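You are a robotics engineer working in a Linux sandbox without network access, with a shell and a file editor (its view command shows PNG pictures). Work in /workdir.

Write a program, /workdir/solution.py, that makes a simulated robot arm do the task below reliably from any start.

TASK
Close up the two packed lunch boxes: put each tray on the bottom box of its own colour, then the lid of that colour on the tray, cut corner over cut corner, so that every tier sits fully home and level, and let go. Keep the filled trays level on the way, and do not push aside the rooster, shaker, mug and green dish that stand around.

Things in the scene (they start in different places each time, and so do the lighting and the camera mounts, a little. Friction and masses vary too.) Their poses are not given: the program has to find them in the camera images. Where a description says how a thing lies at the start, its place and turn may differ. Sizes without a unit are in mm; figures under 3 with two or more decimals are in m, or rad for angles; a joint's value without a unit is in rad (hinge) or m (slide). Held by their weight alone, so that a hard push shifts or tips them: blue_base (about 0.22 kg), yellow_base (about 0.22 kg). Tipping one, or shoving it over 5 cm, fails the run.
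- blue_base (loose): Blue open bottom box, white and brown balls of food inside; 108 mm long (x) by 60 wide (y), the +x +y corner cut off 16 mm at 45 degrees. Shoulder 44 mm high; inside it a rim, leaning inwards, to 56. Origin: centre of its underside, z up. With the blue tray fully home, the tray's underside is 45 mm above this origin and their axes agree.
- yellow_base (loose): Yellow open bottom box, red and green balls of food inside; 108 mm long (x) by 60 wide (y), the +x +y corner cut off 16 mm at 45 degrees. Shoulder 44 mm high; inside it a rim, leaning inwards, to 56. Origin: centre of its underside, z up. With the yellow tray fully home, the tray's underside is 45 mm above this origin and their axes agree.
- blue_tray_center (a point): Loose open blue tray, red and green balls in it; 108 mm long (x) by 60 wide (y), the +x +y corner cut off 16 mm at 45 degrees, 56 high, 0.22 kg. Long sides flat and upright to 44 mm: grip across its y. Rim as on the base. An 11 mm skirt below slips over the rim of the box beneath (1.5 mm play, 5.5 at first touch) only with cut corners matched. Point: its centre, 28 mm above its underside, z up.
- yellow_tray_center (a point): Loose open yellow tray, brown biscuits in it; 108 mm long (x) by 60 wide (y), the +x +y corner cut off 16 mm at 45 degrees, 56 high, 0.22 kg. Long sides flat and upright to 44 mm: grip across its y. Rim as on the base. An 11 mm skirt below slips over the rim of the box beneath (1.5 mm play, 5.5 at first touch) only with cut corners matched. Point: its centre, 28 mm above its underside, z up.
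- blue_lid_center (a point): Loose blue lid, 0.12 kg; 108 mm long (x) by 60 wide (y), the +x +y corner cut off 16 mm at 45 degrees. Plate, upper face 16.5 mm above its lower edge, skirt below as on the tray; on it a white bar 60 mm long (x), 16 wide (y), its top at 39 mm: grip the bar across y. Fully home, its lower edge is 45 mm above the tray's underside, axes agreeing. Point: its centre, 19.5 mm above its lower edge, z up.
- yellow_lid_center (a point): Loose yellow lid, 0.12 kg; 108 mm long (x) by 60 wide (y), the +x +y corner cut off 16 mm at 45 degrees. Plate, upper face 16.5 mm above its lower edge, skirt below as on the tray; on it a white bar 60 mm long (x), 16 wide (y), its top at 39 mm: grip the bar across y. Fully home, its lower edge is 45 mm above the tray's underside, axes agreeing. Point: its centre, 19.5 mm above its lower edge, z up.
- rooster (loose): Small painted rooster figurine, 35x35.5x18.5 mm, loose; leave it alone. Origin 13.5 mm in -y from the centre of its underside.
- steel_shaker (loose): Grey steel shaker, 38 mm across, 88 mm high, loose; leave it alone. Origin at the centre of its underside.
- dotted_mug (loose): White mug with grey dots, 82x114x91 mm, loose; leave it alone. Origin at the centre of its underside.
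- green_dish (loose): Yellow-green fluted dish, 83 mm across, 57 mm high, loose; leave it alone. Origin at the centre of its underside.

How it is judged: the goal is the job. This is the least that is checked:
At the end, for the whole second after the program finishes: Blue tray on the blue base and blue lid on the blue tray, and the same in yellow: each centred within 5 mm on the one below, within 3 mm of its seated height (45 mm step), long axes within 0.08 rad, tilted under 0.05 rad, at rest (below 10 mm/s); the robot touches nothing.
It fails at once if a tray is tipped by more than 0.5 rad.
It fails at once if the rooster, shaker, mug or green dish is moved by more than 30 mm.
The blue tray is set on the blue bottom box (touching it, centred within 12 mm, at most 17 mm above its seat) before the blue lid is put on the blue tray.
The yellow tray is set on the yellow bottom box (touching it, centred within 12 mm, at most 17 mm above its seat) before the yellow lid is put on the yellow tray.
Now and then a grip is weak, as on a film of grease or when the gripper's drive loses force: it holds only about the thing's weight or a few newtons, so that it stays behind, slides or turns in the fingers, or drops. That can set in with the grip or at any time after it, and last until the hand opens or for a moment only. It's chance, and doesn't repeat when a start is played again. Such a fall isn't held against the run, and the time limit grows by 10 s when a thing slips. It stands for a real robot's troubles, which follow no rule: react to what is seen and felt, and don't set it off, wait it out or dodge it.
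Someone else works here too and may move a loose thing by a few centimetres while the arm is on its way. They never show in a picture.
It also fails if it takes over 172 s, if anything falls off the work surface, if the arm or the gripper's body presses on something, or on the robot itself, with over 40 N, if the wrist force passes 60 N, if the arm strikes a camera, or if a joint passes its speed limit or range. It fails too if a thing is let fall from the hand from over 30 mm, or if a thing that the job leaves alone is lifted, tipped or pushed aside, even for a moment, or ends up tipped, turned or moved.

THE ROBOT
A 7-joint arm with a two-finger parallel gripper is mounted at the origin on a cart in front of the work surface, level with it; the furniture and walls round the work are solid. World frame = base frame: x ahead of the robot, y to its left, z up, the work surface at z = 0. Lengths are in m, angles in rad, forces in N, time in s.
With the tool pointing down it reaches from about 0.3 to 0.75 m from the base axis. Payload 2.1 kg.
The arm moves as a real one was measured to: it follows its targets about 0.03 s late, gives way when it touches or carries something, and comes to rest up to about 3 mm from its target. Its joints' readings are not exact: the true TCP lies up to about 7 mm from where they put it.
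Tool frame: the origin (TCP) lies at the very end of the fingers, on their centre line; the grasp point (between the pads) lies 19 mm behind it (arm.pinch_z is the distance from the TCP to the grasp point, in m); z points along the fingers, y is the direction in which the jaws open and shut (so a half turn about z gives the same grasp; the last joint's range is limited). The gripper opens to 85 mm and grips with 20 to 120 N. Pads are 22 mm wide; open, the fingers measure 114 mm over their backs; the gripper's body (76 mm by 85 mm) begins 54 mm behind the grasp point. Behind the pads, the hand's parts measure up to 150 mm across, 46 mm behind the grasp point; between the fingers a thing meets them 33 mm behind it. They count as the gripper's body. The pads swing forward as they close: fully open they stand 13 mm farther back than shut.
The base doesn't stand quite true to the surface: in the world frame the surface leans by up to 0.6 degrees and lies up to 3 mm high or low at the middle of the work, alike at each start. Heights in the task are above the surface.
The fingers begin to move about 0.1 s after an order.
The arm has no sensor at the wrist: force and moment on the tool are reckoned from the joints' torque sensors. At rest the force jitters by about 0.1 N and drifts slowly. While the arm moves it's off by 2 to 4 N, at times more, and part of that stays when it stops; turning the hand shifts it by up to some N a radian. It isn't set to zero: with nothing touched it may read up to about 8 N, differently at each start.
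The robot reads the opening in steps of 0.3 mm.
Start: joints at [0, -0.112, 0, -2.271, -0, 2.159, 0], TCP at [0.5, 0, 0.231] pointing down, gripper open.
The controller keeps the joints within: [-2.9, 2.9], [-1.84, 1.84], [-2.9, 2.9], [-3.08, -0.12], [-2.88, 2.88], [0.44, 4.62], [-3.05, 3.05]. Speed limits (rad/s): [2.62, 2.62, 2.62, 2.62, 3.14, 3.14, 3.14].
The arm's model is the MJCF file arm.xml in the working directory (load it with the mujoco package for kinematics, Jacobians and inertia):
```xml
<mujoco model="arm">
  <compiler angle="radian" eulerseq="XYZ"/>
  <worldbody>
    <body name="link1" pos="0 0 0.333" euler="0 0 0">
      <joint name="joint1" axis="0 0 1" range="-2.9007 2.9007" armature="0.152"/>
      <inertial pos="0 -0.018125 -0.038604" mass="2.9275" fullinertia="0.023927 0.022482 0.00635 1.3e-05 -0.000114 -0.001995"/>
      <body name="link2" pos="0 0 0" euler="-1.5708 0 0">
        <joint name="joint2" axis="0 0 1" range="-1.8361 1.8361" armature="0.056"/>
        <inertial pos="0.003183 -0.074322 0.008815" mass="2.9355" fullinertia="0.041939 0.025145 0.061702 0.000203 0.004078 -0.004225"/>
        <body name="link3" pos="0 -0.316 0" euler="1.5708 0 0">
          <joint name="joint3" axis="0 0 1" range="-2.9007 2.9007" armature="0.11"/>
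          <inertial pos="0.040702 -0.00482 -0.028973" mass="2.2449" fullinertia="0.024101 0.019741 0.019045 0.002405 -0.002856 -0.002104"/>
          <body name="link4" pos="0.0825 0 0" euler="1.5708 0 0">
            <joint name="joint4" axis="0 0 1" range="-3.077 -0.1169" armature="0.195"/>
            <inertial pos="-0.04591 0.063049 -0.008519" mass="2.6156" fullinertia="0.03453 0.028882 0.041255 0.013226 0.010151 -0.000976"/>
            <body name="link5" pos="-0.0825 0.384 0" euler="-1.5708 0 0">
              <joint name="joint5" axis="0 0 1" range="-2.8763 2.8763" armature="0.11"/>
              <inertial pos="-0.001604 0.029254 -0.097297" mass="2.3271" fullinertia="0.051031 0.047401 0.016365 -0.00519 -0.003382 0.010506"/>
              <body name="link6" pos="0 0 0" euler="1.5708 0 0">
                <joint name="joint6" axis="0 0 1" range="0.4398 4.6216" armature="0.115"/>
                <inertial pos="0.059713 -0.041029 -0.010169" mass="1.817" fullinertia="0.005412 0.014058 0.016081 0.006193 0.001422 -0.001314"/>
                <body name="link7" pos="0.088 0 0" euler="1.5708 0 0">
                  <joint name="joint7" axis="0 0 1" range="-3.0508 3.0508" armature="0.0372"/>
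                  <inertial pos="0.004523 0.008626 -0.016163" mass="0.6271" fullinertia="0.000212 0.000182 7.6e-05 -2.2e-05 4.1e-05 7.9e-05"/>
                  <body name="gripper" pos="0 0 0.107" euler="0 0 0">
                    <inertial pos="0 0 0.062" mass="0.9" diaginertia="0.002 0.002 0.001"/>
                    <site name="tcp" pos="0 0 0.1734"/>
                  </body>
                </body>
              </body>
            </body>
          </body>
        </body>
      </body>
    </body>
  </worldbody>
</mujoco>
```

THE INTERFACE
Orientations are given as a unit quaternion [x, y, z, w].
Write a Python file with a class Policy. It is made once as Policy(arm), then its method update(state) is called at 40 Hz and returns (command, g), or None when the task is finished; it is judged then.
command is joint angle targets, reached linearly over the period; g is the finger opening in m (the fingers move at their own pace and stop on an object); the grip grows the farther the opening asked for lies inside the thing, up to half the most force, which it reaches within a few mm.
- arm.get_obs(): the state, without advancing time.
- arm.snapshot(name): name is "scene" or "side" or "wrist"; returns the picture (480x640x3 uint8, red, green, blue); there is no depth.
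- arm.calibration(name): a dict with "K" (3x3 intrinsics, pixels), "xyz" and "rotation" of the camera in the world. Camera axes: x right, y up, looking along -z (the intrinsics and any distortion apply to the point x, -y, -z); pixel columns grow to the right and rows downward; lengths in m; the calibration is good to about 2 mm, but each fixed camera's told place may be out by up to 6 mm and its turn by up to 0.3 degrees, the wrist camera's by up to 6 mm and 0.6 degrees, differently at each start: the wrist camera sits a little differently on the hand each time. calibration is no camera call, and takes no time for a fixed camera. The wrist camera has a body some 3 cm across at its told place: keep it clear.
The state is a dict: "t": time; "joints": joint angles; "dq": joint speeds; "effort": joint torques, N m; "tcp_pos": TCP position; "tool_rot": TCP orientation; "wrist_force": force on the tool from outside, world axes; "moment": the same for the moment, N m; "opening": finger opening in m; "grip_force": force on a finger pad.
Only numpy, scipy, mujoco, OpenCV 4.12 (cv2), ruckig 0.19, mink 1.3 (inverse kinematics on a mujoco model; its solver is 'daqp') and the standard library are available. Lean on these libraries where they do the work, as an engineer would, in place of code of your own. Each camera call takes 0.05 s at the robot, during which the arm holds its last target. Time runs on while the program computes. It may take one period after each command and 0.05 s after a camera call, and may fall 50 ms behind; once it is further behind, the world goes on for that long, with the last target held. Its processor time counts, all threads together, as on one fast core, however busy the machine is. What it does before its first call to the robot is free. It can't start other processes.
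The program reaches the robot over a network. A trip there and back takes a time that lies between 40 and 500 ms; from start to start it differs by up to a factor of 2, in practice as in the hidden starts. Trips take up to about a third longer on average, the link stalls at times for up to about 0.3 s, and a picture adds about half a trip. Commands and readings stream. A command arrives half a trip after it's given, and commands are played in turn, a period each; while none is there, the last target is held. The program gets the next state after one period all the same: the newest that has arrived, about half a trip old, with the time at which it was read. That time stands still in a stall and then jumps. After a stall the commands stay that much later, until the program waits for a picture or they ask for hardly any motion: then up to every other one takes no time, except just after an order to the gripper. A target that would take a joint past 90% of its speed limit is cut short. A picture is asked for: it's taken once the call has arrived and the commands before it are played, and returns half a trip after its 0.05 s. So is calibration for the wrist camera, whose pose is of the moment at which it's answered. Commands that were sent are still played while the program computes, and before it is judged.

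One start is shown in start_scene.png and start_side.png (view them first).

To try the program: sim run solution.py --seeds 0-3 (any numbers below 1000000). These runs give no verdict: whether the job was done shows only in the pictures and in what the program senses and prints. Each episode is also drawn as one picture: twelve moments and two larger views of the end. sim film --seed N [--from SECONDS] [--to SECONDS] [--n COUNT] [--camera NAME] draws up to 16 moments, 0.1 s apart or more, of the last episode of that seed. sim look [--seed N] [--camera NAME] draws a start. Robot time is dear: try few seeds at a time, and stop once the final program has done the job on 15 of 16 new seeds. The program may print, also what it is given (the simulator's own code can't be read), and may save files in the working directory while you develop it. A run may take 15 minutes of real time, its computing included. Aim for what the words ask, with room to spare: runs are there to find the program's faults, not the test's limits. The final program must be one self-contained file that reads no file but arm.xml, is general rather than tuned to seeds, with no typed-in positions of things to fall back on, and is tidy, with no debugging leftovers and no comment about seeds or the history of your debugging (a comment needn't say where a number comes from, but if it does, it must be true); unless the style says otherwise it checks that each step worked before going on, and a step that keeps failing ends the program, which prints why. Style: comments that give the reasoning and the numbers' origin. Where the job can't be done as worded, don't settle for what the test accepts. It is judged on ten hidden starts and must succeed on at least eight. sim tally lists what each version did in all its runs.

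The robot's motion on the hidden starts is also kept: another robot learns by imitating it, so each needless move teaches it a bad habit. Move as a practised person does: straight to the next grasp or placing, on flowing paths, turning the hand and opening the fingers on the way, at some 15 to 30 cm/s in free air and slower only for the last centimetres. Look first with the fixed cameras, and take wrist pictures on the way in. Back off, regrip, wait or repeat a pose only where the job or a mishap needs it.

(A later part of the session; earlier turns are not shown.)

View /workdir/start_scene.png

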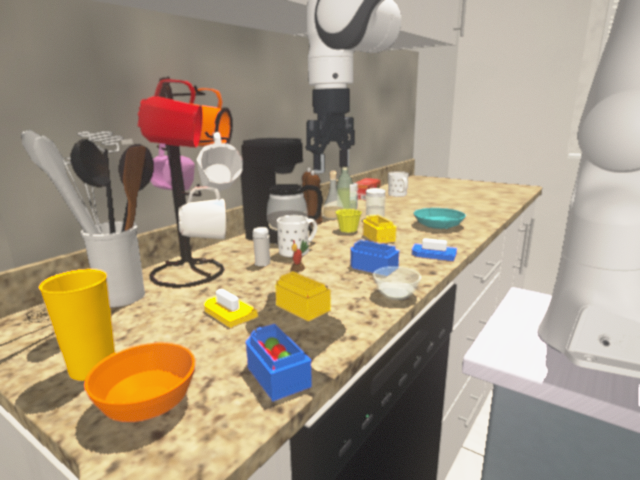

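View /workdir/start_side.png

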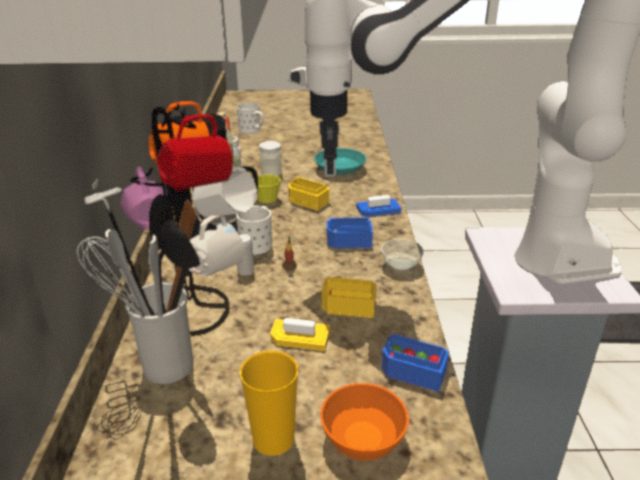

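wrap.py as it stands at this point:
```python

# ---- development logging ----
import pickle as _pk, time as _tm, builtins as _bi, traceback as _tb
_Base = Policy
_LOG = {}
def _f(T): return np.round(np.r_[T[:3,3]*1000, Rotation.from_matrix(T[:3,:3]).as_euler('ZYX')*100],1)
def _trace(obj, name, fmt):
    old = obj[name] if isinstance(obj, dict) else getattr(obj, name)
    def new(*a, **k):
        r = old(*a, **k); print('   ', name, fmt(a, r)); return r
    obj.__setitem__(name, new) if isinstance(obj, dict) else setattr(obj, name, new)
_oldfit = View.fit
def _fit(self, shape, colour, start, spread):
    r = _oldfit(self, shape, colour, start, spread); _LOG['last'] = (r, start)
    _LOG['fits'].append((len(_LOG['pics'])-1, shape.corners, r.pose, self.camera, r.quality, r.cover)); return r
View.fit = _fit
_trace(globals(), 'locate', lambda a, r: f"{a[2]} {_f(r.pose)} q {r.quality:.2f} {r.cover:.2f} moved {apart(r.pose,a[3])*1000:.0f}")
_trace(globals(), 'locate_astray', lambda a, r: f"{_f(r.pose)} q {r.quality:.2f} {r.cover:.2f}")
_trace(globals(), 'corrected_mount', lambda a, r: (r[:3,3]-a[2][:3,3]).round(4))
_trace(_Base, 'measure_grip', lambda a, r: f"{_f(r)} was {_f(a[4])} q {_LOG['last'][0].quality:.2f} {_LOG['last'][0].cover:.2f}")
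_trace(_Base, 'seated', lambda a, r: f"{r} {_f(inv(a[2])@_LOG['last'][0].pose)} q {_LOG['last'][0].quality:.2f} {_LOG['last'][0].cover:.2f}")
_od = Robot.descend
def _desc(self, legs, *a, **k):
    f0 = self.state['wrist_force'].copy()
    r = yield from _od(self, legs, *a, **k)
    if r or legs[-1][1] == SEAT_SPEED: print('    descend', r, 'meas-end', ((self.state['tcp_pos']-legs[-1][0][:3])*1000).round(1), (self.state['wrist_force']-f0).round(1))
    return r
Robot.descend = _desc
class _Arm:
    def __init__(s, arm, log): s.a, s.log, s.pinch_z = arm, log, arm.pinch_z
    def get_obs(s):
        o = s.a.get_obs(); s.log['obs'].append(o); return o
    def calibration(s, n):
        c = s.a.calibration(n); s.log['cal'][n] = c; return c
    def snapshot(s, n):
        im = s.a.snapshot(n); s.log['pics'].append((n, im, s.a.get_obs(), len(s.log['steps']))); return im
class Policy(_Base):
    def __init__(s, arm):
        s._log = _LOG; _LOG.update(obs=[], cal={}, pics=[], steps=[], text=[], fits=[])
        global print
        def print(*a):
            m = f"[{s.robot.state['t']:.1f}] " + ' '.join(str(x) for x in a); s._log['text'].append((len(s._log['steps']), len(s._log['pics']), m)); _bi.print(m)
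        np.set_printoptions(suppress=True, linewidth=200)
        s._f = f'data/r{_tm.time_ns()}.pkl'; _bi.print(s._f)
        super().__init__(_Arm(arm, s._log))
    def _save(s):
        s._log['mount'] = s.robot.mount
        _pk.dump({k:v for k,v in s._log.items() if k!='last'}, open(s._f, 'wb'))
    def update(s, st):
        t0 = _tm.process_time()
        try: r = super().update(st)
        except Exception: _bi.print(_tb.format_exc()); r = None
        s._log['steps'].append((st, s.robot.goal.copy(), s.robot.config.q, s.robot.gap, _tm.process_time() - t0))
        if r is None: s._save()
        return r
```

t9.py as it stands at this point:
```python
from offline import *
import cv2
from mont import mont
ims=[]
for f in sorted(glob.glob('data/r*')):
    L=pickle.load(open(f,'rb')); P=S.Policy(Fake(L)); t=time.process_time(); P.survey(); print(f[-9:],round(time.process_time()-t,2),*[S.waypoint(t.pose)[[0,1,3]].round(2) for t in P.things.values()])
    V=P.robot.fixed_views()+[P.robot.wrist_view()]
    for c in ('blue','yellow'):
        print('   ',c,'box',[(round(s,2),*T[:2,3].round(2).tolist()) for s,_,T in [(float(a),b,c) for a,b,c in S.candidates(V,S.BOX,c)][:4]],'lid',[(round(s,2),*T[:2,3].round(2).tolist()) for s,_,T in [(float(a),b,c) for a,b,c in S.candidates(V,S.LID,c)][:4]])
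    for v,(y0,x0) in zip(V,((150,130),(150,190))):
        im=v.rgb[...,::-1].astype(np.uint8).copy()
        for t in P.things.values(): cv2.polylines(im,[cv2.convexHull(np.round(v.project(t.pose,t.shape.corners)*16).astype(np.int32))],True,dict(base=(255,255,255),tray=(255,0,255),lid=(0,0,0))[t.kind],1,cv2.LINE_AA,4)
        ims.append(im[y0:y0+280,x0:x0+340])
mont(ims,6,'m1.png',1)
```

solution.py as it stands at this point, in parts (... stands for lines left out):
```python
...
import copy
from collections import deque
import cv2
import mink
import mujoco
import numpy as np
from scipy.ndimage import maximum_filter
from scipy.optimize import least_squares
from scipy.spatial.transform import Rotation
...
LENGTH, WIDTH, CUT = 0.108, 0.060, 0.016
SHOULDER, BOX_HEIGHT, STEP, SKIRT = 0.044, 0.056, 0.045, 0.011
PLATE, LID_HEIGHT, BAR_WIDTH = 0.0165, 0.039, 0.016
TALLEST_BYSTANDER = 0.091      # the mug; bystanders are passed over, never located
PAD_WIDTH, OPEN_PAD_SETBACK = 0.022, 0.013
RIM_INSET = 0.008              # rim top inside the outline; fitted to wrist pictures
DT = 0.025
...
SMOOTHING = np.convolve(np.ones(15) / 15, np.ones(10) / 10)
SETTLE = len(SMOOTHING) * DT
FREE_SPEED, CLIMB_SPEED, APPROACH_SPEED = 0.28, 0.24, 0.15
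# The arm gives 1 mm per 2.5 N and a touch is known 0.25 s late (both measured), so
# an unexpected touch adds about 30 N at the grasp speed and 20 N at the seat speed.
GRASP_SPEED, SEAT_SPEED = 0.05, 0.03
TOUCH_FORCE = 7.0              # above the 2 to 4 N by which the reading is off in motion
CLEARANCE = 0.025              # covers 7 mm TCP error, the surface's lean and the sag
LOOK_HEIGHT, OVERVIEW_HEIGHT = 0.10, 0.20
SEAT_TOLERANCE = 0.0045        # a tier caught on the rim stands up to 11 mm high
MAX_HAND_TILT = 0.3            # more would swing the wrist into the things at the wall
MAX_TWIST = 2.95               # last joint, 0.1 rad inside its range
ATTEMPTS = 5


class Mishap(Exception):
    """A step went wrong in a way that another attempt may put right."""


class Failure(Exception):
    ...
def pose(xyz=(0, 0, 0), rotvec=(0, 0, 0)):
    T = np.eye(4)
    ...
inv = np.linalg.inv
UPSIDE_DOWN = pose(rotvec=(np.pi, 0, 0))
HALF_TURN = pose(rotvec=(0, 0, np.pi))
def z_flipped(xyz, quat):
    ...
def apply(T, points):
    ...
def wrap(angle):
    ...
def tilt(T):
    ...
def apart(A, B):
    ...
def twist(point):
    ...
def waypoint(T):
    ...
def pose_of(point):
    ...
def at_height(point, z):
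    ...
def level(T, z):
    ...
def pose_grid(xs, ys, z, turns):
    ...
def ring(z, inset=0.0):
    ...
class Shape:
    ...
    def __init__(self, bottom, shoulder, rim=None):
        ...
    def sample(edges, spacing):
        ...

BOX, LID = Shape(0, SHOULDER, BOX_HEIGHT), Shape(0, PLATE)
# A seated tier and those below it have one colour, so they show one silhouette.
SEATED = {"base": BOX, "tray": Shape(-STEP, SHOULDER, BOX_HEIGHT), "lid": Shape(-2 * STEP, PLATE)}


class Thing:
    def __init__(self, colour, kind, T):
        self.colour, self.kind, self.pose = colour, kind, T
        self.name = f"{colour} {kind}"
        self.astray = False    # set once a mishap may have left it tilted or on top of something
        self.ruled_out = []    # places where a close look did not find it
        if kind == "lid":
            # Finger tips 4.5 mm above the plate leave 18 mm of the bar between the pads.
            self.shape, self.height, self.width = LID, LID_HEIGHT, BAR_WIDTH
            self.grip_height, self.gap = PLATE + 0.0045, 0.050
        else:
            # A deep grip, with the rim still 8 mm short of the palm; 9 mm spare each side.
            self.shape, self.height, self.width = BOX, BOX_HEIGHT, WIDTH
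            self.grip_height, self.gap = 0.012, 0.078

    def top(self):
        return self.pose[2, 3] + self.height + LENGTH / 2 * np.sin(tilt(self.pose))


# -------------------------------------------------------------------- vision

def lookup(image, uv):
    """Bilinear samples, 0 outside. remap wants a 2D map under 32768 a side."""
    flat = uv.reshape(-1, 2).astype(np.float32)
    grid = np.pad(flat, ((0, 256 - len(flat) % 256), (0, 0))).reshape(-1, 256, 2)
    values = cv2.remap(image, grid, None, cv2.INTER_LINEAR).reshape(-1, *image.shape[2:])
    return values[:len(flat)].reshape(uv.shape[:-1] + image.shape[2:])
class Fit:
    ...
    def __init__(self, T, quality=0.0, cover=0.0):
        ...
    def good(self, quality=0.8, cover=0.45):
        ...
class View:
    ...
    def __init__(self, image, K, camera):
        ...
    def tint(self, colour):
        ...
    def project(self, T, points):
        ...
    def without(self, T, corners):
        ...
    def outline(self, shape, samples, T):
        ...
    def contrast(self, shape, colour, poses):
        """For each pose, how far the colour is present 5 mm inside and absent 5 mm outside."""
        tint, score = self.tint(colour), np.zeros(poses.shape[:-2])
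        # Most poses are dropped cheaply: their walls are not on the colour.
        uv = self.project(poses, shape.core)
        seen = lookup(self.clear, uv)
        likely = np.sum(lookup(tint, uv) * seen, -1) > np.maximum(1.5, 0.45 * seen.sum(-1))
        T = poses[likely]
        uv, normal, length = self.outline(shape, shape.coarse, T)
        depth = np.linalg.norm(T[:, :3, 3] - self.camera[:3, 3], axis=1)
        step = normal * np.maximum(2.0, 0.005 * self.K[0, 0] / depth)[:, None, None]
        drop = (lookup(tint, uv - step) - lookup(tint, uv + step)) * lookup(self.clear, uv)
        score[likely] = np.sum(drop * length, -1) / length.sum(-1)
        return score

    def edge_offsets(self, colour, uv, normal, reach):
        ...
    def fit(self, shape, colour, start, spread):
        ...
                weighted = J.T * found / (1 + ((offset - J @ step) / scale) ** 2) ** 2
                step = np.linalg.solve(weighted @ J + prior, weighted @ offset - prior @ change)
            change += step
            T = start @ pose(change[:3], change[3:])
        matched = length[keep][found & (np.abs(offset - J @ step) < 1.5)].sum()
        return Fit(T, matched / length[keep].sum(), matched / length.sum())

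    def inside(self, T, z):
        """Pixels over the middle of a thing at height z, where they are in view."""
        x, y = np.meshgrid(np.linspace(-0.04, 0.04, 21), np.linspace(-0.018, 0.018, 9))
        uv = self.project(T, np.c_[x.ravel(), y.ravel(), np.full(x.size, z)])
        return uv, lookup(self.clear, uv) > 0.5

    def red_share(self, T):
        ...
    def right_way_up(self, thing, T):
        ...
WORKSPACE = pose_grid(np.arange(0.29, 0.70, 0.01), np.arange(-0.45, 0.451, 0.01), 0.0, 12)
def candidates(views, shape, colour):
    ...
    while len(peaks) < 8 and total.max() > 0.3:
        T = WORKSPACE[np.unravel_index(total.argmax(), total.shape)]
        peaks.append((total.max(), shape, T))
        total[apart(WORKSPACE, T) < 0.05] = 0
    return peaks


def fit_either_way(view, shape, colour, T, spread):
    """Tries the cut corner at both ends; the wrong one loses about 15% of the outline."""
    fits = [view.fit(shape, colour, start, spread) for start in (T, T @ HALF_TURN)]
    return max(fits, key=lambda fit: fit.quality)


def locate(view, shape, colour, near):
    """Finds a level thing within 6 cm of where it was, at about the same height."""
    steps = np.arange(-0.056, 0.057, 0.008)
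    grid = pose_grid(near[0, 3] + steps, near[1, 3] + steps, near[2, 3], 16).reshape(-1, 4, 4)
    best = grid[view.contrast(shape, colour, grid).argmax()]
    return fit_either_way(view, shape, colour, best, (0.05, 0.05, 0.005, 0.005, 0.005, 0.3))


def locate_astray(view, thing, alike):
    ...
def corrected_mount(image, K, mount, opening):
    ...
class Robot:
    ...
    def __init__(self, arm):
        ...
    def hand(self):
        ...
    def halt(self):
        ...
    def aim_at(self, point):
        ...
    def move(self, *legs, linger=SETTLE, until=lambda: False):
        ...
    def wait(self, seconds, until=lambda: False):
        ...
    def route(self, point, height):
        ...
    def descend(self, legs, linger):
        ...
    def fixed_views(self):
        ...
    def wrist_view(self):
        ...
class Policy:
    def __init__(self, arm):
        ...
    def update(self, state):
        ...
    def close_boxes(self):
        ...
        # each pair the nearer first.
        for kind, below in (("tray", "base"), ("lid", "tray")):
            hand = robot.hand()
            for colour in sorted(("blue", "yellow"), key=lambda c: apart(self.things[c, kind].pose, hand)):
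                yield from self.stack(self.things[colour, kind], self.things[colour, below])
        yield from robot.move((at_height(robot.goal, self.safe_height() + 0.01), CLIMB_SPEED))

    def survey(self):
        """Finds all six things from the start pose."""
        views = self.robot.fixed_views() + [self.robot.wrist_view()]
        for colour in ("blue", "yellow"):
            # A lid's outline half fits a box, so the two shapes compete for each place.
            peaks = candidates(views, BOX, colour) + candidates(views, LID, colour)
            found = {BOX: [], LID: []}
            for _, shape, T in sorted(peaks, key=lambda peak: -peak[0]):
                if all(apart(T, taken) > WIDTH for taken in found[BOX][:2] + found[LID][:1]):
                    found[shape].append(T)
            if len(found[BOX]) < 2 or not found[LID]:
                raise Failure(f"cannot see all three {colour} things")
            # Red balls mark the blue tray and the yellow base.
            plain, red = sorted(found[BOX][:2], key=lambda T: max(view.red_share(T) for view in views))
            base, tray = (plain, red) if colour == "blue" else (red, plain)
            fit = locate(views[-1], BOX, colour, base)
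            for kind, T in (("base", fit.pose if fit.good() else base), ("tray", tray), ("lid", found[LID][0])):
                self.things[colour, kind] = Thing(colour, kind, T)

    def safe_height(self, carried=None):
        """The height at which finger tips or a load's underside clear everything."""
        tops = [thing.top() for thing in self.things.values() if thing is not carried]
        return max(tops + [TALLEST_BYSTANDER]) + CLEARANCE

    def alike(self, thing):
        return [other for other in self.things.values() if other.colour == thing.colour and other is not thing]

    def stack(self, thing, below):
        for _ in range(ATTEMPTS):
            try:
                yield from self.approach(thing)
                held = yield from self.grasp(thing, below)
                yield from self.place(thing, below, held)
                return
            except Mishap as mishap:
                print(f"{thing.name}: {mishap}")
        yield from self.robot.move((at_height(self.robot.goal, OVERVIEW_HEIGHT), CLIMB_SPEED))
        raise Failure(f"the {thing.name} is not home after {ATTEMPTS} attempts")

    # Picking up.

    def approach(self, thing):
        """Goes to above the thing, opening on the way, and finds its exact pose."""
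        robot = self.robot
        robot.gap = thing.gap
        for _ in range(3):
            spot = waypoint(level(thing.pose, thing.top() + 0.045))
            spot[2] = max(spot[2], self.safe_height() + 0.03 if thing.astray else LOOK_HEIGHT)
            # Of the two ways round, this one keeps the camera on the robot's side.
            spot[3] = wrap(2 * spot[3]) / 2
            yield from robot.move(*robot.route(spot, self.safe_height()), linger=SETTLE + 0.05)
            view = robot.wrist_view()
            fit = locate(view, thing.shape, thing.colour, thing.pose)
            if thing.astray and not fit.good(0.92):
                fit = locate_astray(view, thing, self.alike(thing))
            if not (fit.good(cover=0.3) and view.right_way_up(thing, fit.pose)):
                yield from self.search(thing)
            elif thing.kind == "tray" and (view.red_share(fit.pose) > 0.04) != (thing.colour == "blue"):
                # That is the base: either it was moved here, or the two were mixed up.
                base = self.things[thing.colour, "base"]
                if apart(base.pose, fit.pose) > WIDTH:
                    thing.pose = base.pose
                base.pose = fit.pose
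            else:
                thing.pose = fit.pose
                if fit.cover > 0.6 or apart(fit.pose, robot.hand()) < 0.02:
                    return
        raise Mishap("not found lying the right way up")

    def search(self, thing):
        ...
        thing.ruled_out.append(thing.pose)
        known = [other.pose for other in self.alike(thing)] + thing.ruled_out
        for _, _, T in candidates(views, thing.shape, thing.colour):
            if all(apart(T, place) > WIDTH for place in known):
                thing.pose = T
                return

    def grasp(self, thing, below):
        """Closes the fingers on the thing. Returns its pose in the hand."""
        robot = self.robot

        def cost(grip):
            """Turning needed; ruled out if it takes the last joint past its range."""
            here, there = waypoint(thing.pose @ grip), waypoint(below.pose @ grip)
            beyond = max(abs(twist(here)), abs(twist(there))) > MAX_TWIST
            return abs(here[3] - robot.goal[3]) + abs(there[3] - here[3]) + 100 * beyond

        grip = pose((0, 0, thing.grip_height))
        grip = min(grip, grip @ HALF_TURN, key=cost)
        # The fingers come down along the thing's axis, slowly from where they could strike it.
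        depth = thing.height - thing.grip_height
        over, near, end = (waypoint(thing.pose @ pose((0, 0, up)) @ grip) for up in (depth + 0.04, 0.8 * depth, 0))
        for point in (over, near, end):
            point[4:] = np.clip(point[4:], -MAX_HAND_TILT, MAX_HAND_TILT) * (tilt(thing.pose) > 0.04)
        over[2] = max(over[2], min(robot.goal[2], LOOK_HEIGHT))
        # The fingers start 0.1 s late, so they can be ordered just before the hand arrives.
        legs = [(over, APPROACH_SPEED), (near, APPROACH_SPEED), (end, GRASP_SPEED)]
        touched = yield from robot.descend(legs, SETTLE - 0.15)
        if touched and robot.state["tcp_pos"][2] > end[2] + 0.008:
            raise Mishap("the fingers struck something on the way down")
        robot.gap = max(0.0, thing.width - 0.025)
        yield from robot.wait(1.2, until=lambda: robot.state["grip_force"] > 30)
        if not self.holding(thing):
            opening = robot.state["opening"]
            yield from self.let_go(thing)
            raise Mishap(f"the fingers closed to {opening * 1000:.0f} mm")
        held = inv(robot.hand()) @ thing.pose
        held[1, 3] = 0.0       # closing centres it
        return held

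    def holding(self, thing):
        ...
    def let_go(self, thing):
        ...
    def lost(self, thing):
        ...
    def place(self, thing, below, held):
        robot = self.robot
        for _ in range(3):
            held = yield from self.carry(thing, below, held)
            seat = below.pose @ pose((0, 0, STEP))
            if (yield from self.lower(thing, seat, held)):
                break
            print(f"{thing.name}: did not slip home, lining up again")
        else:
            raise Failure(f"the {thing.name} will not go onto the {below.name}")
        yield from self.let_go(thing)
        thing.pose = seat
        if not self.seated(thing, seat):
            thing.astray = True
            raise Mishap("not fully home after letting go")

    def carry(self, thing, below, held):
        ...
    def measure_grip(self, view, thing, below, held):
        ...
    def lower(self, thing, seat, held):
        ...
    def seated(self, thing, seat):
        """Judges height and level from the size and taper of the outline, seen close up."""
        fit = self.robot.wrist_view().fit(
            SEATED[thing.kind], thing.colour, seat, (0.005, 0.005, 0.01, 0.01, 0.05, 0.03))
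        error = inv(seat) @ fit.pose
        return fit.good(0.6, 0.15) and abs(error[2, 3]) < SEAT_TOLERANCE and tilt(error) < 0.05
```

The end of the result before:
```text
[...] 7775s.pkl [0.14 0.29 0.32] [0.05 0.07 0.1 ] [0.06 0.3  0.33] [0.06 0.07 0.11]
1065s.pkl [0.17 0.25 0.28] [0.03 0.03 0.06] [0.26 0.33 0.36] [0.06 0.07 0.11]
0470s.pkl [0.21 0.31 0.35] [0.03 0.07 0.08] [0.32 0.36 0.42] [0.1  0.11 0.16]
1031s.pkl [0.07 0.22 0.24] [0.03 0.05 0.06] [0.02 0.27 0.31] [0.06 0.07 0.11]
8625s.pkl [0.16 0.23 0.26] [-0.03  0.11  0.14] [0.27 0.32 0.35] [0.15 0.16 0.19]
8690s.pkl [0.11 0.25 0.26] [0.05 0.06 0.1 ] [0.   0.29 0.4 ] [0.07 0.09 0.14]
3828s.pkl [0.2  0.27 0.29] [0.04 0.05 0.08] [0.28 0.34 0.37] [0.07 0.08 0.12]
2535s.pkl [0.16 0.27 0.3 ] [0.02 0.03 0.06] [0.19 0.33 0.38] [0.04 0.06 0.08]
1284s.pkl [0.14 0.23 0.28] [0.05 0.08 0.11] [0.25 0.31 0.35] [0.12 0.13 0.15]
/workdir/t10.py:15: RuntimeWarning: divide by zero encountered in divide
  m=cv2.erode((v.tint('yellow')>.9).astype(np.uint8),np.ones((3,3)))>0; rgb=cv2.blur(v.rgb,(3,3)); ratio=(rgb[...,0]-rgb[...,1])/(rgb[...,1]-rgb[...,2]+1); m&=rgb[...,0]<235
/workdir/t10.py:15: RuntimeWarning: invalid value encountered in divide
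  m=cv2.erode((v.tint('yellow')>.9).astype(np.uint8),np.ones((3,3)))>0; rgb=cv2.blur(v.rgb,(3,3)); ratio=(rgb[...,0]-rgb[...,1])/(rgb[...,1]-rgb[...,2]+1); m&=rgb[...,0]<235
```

```bash
cd /workdir; python - <<'E'
s=open('solution.py').read()
def rep(a,b,new,incl=False):
    global s
    i=s.index(a); j=s.index(b,i); s=s[:i]+new+s[j:]
def sub(a,b):
    global s
    assert s.count(a)==1,(a,s.count(a)); s=s.replace(a,b)
rep("        # Most poses are dropped","        T = poses[likely]","""        # Two cheap tests drop most poses: no colour within half a width of the
        # centre, or the walls are not on the colour.
        depth = np.linalg.norm(poses[..., :3, 3] - self.camera[:3, 3], axis=-1)
        pixel = depth / self.K[0, 0]
        to_colour = cv2.distanceTransform((tint < 0.5).astype(np.uint8), cv2.DIST_L2, 3)
        away = 1000 - lookup(1000 - to_colour, self.project(poses, shape.centre))[..., 0]
        likely = away * pixel < WIDTH / 2
        uv = self.project(poses[likely], shape.core)
        seen = lookup(self.clear, uv)
        likely[likely] = np.sum(lookup(tint, uv) * seen, -1) > np.maximum(1.5, 0.35 * seen.sum(-1))
""")
rep("        T = poses[likely]","        drop = (lookup","""        uv, normal, length = self.outline(shape, shape.coarse, poses[likely])
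        step = normal * np.maximum(2.0, 0.005 / pixel[likely])[:, None, None]
""")
rep("    def inside(self","def fit_either_way",'''    def patch(self, T, half_length, half_width, z):
        """Pixels of a level rectangle in a thing's frame, without the hidden ones."""
        x, y = np.meshgrid(np.linspace(-half_length, half_length, 21), np.linspace(-half_width, half_width, 9))
        uv = self.project(T, np.c_[x.ravel(), y.ravel(), np.full(x.size, z)])
        return uv[lookup(self.clear, uv) > 0.5]

    def has_red(self, T):
        """Are there red balls in this box? Brown food, unlike red, has g well over b."""
        r, g, b = lookup(self.rgb, self.patch(T, 0.04, 0.018, 0.05)).T
        return np.sum((r > 1.8 * g) & (r > 1.8 * b) & (r - g > 3 * (g - b) + 25)) >= 4

    def shows(self, thing, T):
        """Is what lies at T, seen from above, this very thing, the right way up?"""
        if thing.kind == "lid":
            rgb = lookup(self.rgb, self.patch(T, 0.025, 0.004, LID_HEIGHT))
            return np.sum(rgb.min(1) > 0.6 * rgb.max(1)) > 0.7 * len(rgb)      # the white bar
        food = lookup(self.tint(thing.colour), self.patch(T, 0.04, 0.018, 0.05)) < 0.5
        return food.sum() > 0.1 * len(food) and self.has_red(T) == thing.red

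    def warmth(self, T):
        """(r - g) / (g - b) of the yellow pixels at T, leaving out overexposed ones."""
        uv = np.vstack([self.patch(T, 0.04, 0.02, z) for z in (0.005, 0.03)])
        r, g, b = lookup(self.rgb, uv).T
        return ((r - g) / np.maximum(g - b, 1))[(lookup(self.tint("yellow"), uv) > 0.9) & (r < 235)]


# The part of the counter that is searched: from the near limit of reach to 6 cm short
# of the tall kitchenware along the wall (triangulated from the fixed cameras).
WORKSPACE = pose_grid(np.arange(0.29, 0.631, 0.01), np.arange(-0.44, 0.441, 0.01), 0.0, 12)


def likeliest(views, shape, colour):
    """(score, pose) of the best match on the counter. A clear view adds about 0.8."""
    total = 0
    for view in views:
        score = view.contrast(shape, colour, WORKSPACE)
        # The cameras may disagree by a grid step, so each may use a neighbouring cell.
        total = total + 0.8 * maximum_filter(score, (3, 3, 1)) + 0.2 * score
    while True:
        T = WORKSPACE[np.unravel_index(total.argmax(), total.shape)]
        # The green dish passes for yellow but is cooler: in sample pictures the boxes
        # read 0.16 to 0.36, the dish 0.03 to 0.16 and mostly under 0.11.
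        warmth = np.concatenate([view.warmth(T) for view in views])
        if colour == "blue" or total.max() < 0.3 or len(warmth) < 100 or np.median(warmth) > 0.14:
            return total.max(), T
        total[apart(WORKSPACE, T) < 0.04] = 0


''')
rep("def fit_either_way","def locate(",'''def fit_either_way(view, shape, colour, start, spread):
    """Tries the cut corner at both ends; the wrong one loses about 15% of the outline."""
    fit = view.fit(shape, colour, start, spread)
    fits = [view.fit(shape, colour, T, spread) for T in (fit.pose, fit.pose @ HALF_TURN)]
    return max(fits, key=lambda fit: fit.quality)


''')
sub("""    return fit_either_way(view, shape, colour, best, (0.05, 0.05, 0.005, 0.005, 0.005, 0.3))
""","""    fit = fit_either_way(view, shape, colour, best, (0.05, 0.05, 0.005, 0.005, 0.005, 0.3))
    # From above, a taller thing looks like a lower one held nearer.
    return fit if abs(fit.pose[2, 3] - near[2, 3]) < 0.014 else Fit(near)
""")
sub("""    def __init__(self, colour, kind, T):
        self.colour, self.kind, self.pose = colour, kind, T
        self.name = f"{colour} {kind}"
""","""    def __init__(self, colour, kind, T, sure):
        self.colour, self.kind, self.pose, self.sure = colour, kind, T, sure
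        self.name = f"{colour} {kind}"
        self.red = self.name in ("blue tray", "yellow base")    # holds red balls
""")
sub("        self.ruled_out = []    # places where a close look did not find it\n","")
rep("    def survey(self)","    def safe_height",'''    def survey(self):
        """Finds all six things from the start pose."""
        views = self.robot.fixed_views() + [self.robot.wrist_view()]
        wrist = views[-1]
        for colour in ("blue", "yellow"):
            # A lid's outline half fits a box, so the two shapes compete, and each
            # find is masked out before the next is looked for.
            wanted, rest, found = [BOX, BOX, LID], views, {BOX: [], LID: []}
            while wanted:
                score, T, shape = max(((*likeliest(rest, shape, colour), shape) for shape in set(wanted)),
                                      key=lambda match: match[0])
                wanted.remove(shape)
                rest = [view.without(T, shape.corners) for view in rest]
                fit = locate(wrist, shape, colour, T)
                found[shape].append((fit.pose if fit.good(0.88, 0.7) else T, score > SURE_SCORE))

            def redness(box):
                """No red in sight says most of the box into which the wrist camera sees best."""
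                return any(view.has_red(box[0]) for view in views), apart(box[0], wrist.camera)

            plain, red = sorted(found[BOX], key=redness)
            base, tray = (plain, red) if colour == "blue" else (red, plain)
            for kind, (T, sure) in (("base", base), ("tray", tray), ("lid", found[LID][0])):
                self.things[colour, kind] = Thing(colour, kind, T, sure)

''')
sub("ATTEMPTS = 5\n","SURE_SCORE = 1.0               # more than one camera alone can give a match\nATTEMPTS = 5\n")
sub("""                yield from self.approach(thing)
                held""","""                yield from self.approach(thing, below)
                if is_home(thing.pose, below.seat()) and apart(thing.pose, below.pose) < SEAT_TOLERANCE:
                    return     # it fell into place
                held""")
rep("    def approach(self","    def grasp(self",'''    def approach(self, thing, below):
        """Goes to above the thing, opening on the way, and finds its exact pose."""
        robot = self.robot
        robot.gap = thing.gap
        # If in doubt, look from high up: where it may be, then over each half of the counter.
        lookouts = [(np.clip(thing.pose[0, 3], 0.36, 0.53), thing.pose[1, 3]), (0.45, 0.22), (0.45, -0.22)]
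        for _ in range(6):
            if thing.sure:
                spot = waypoint(level(thing.pose, self.safe_height() + 0.03 if thing.astray else LOOK_HEIGHT))
                # Of the two ways round, this one keeps the camera on the robot's side.
                spot[3] = wrap(2 * spot[3]) / 2
            elif lookouts:
                spot = np.array([*lookouts.pop(0), OVERVIEW_HEIGHT, 0, 0, 0])
            else:
                break
            yield from robot.move(*robot.route(spot, self.safe_height()), linger=SETTLE + 0.05)
            fit = self.recognise(robot.wrist_view(), thing, below)
            thing.sure = fit is not None
            if fit:
                thing.pose = fit.pose
                if fit.cover > 0.7 or apart(fit.pose, robot.hand()) < 0.02:
                    return
        raise Failure(f"cannot find the {thing.name} lying the right way up")

    def recognise(self, view, thing, below):
        """The thing's pose in a wrist picture, trying the likeliest explanations first."""
        def guesses():
            if thing.astray:
                yield locate(view, SEATED[thing.kind], thing.colour, below.seat()), 0.9
            yield locate(view, thing.shape, thing.colour, thing.pose), 0.88
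            rest = view
            for other in self.alike(thing):
                rest = rest.without(other.pose, other.shape.corners)
            yield locate(view, thing.shape, thing.colour, likeliest([rest], thing.shape, thing.colour)[1]), 0.88
            if thing.astray:
                yield locate_astray(view, thing, self.alike(thing)), 0.7
            yield locate(view, thing.shape, thing.colour, thing.pose), 0.7

        return next((fit for fit, quality in guesses()
                     if fit.good(quality, 0.3) and view.shows(thing, fit.pose)), None)

''')
sub("""    def top(self):""","""    def seat(self):
        return self.pose @ pose((0, 0, STEP))

    def top(self):""")
sub("""            seat = below.pose @ pose((0, 0, STEP))
""","""            seat = below.seat()
""")
sub("""        error = inv(seat) @ fit.pose
        return fit.good(0.6, 0.15) and abs(error[2, 3]) < SEAT_TOLERANCE and tilt(error) < 0.05
""","""        return fit.good(0.6, 0.15) and is_home(fit.pose, seat)
""")
sub("""# -------------------------------------------------------------------- vision
""","""def is_home(T, seat):
    error = inv(seat) @ T
    return abs(error[2, 3]) < SEAT_TOLERANCE and tilt(error) < 0.05


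# -------------------------------------------------------------------- vision
""")
sub("SEAT_TOLERANCE = 0.0045        # a tier caught on the rim stands up to 11 mm high","SEAT_TOLERANCE = 0.004         # a tier caught on the rim stands 7 to 11 mm high")
sub("LOOK_HEIGHT, OVERVIEW_HEIGHT = 0.10, 0.20","LOOK_HEIGHT, OVERVIEW_HEIGHT = 0.105, 0.21")
open('solution.py','w').write(s)
w=open('wrap.py').read()
w=w.replace("im = s.a.snapshot(n); s.log['pics'].append((n, im, s.a.get_obs(), len(s.log['steps']))); return im","""im = s.a.snapshot(n); s.log['pics'].append((n, im, s.a.get_obs(), len(s.log['steps'])))
        with open(_LOG['f'] + '.part', 'ab') as f: _pk.dump((s.log['pics'][-1], s.log['cal'], s.log['steps'][s.n:]), f)
        s.n = len(s.log['steps']); return im""").replace("s.a, s.log, s.pinch_z = arm, log, arm.pinch_z","s.a, s.log, s.pinch_z, s.n = arm, log, arm.pinch_z, 0").replace("_bi.print(s._f)\n","_bi.print(s._f); _LOG['f'] = s._f.replace('data/r','data/x')\n")
w=w.replace("""r = old(*a, **k); print('   ', name, fmt(a, r)); return r""","""r = old(*a, **k)
        if len(_LOG['steps']) or name != 'locate': print('   ', name, fmt(a, r))
        return r""")
open('wrap.py','w').write(w)
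t=open('t9.py').read()
i=t.index("    for c in ('blue'"); j=t.index("    for v,(y0")
t=t[:i]+"    print('     ',[round(float(x),2) for x in sc],[bool(t.sure) for t in P.things.values()]); sc.clear()\n"+t[j:]
t=t.replace("ims=[]","ims=[];sc=[]\nol=S.likeliest\ndef l2(*a):\n    r=ol(*a); sc.append(r[0]); return r\nS.likeliest=l2",1)
open('t9.py','w').write(t)
E
python t9.py
```

View /workdir/m1.png

```text
85440.pkl 1.85 [ 0.47 -0.12  0.32] [0.56 0.29 0.  ] [ 0.33  0.31 -0.52] [ 0.48  0.1  -0.05] [ 0.55 -0.26  0.3 ] [ 0.36 -0.31  0.79]
      [1.58, 2.51, 1.58, 1.9, 1.27, 1.55, 2.59, 1.32, 2.04, 1.32] [True, True, True, True, True, True]
46562.pkl 1.44 [ 0.47 -0.12  0.06] [ 0.34  0.29 -0.  ] [ 0.36 -0.24 -0.26] [ 0.47  0.05 -0.23] [ 0.5  -0.3  -0.79] [0.55 0.34 0.52]
      [1.73, 2.56, 1.72, 1.68, 1.68, 1.62, 2.9, 1.21, 1.88, 1.21] [True, True, True, True, True, True]
37413.pkl 1.55 [ 0.51 -0.06 -0.16] [ 0.49 -0.24 -0.06] [ 0.36 -0.33 -0.  ] [ 0.45  0.08 -0.32] [0.36 0.32 0.26] [ 0.47  0.31 -1.57]
      [1.52, 2.23, 1.41, 2.08, 1.41, 1.7, 2.87, 0.94, 1.6, 0.66] [True, True, True, True, True, False]
30491.pkl 1.6 [ 0.48  0.05 -0.28] [ 0.56  0.31 -0.  ] [ 0.53 -0.26  0.58] [ 0.49 -0.08 -0.32] [ 0.39  0.26 -0.26] [ 0.37 -0.27 -0.  ]
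      [1.7, 2.36, 1.7, 1.79, 1.7, 1.33, 1.86, 1.33, 1.85, 1.33] [True, True, True, True, True, True]
5943s.pkl 1.22 [ 0.47  0.14 -0.28] [ 0.54 -0.27 -0.26] [ 0.4  -0.36  0.52] [ 0.45 -0.09 -0.23] [0.57 0.4  0.26] [0.37 0.36 0.  ]
      [1.55, 2.56, 1.44, 1.8, 1.44, 1.48, 2.53, 0.69, 1.18, 0.59] [True, True, True, True, True, False]
1009s.pkl 1.6 [ 0.5   0.07 -0.33] [0.46 0.34 0.26] [ 0.54 -0.31  0.26] [ 0.49 -0.05 -0.26] [ 0.38 -0.33  0.26] [ 0.4   0.24 -0.21]
      [1.92, 2.58, 1.92, 1.76, 1.76, 1.83, 2.28, 1.83, 1.71, 1.71] [True, True, True, True, True, True]
7775s.pkl 1.69 [ 0.48  0.1  -0.08] [ 0.34  0.28 -0.52] [ 0.56  0.38 -0.26] [ 0.54 -0.08 -0.12] [ 0.46 -0.36  0.26] [ 0.33 -0.31 -1.31]
      [1.49, 2.68, 1.48, 1.74, 0.78, 1.57, 2.55, 1.08, 1.77, 0.77] [True, True, False, True, True, False]
1065s.pkl 1.71 [ 0.51 -0.03 -0.17] [ 0.38  0.24 -0.52] [0.47 0.37 0.  ] [ 0.49  0.14 -0.35] [ 0.33 -0.28 -0.26] [ 0.51 -0.35  0.26]
      [1.52, 2.45, 1.52, 2.05, 1.09, 1.6, 2.2, 1.6, 1.8, 1.6] [True, True, True, True, True, True]
0470s.pkl 1.73 [ 0.51 -0.12  0.25] [0.37 0.34 0.26] [ 0.37 -0.22 -0.12] [0.56 0.12 0.15] [0.52 0.34 0.26] [ 0.52 -0.27  0.34]
      [1.85, 2.49, 1.85, 1.67, 1.67, 1.64, 2.4, 1.64, 1.61, 1.61] [True, True, True, True, True, True]
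1031s.pkl 1.42 [ 0.52  0.08 -0.31] [0.5  0.33 0.  ] [ 0.59 -0.28  0.  ] [ 0.54 -0.07 -0.11] [ 0.35  0.33 -0.26] [ 0.31 -0.25  0.52]
      [1.55, 2.39, 1.55, 1.66, 1.55, 1.48, 2.51, 1.08, 1.77, 0.78] [True, True, True, True, True, False]
8625s.pkl 1.4 [ 0.51  0.03 -0.1 ] [ 0.34  0.28 -0.52] [0.58 0.32 0.  ] [ 0.42 -0.14  0.07] [ 0.36 -0.36 -0.26] [ 0.49 -0.34  0.52]
      [1.48, 2.5, 1.32, 1.65, 1.32, 1.49, 2.04, 1.06, 1.73, 1.0] [True, True, True, True, True, True]
8690s.pkl 1.47 [ 0.46 -0.13 -0.11] [ 0.52 -0.28 -0.52] [ 0.34 -0.29  0.26] [0.51 0.06 0.25] [0.36 0.31 0.79] [0.6  0.33 0.26]
      [1.48, 2.01, 1.24, 1.27, 1.24, 1.77, 2.81, 1.07, 1.86, 0.58] [True, True, True, True, True, False]
3828s.pkl 1.54 [ 0.48 -0.09 -0.31] [ 0.4  -0.28 -0.26] [0.53 0.35 0.  ] [ 0.55 -0.34 -0.52] [0.53 0.16 0.02] [0.36 0.26 0.52]
      [1.59, 2.71, 1.38, 1.8, 0.87, 1.71, 2.63, 1.71, 1.91, 1.71] [True, True, False, True, True, True]
2535s.pkl 1.52 [ 0.55  0.12 -0.28] [0.38 0.23 0.52] [ 0.34 -0.27 -0.26] [ 0.44 -0.12 -0.27] [0.48 0.37 0.26] [ 0.54 -0.29 -0.26]
      [1.69, 2.28, 1.69, 2.02, 1.69, 1.51, 2.37, 1.32, 1.44, 1.32] [True, True, True, True, True, True]
1284s.pkl 1.85 [ 0.53  0.11 -0.27] [ 0.41 -0.31 -0.26] [ 0.58 -0.35  0.  ] [ 0.5  -0.13 -0.21] [ 0.49  0.33 -0.52] [0.35 0.3  0.79]
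      [1.59, 2.72, 1.08, 1.82, 0.83, 1.6, 2.63, 1.27, 1.7, 1.24] [True, True, False, True, True, True]
```

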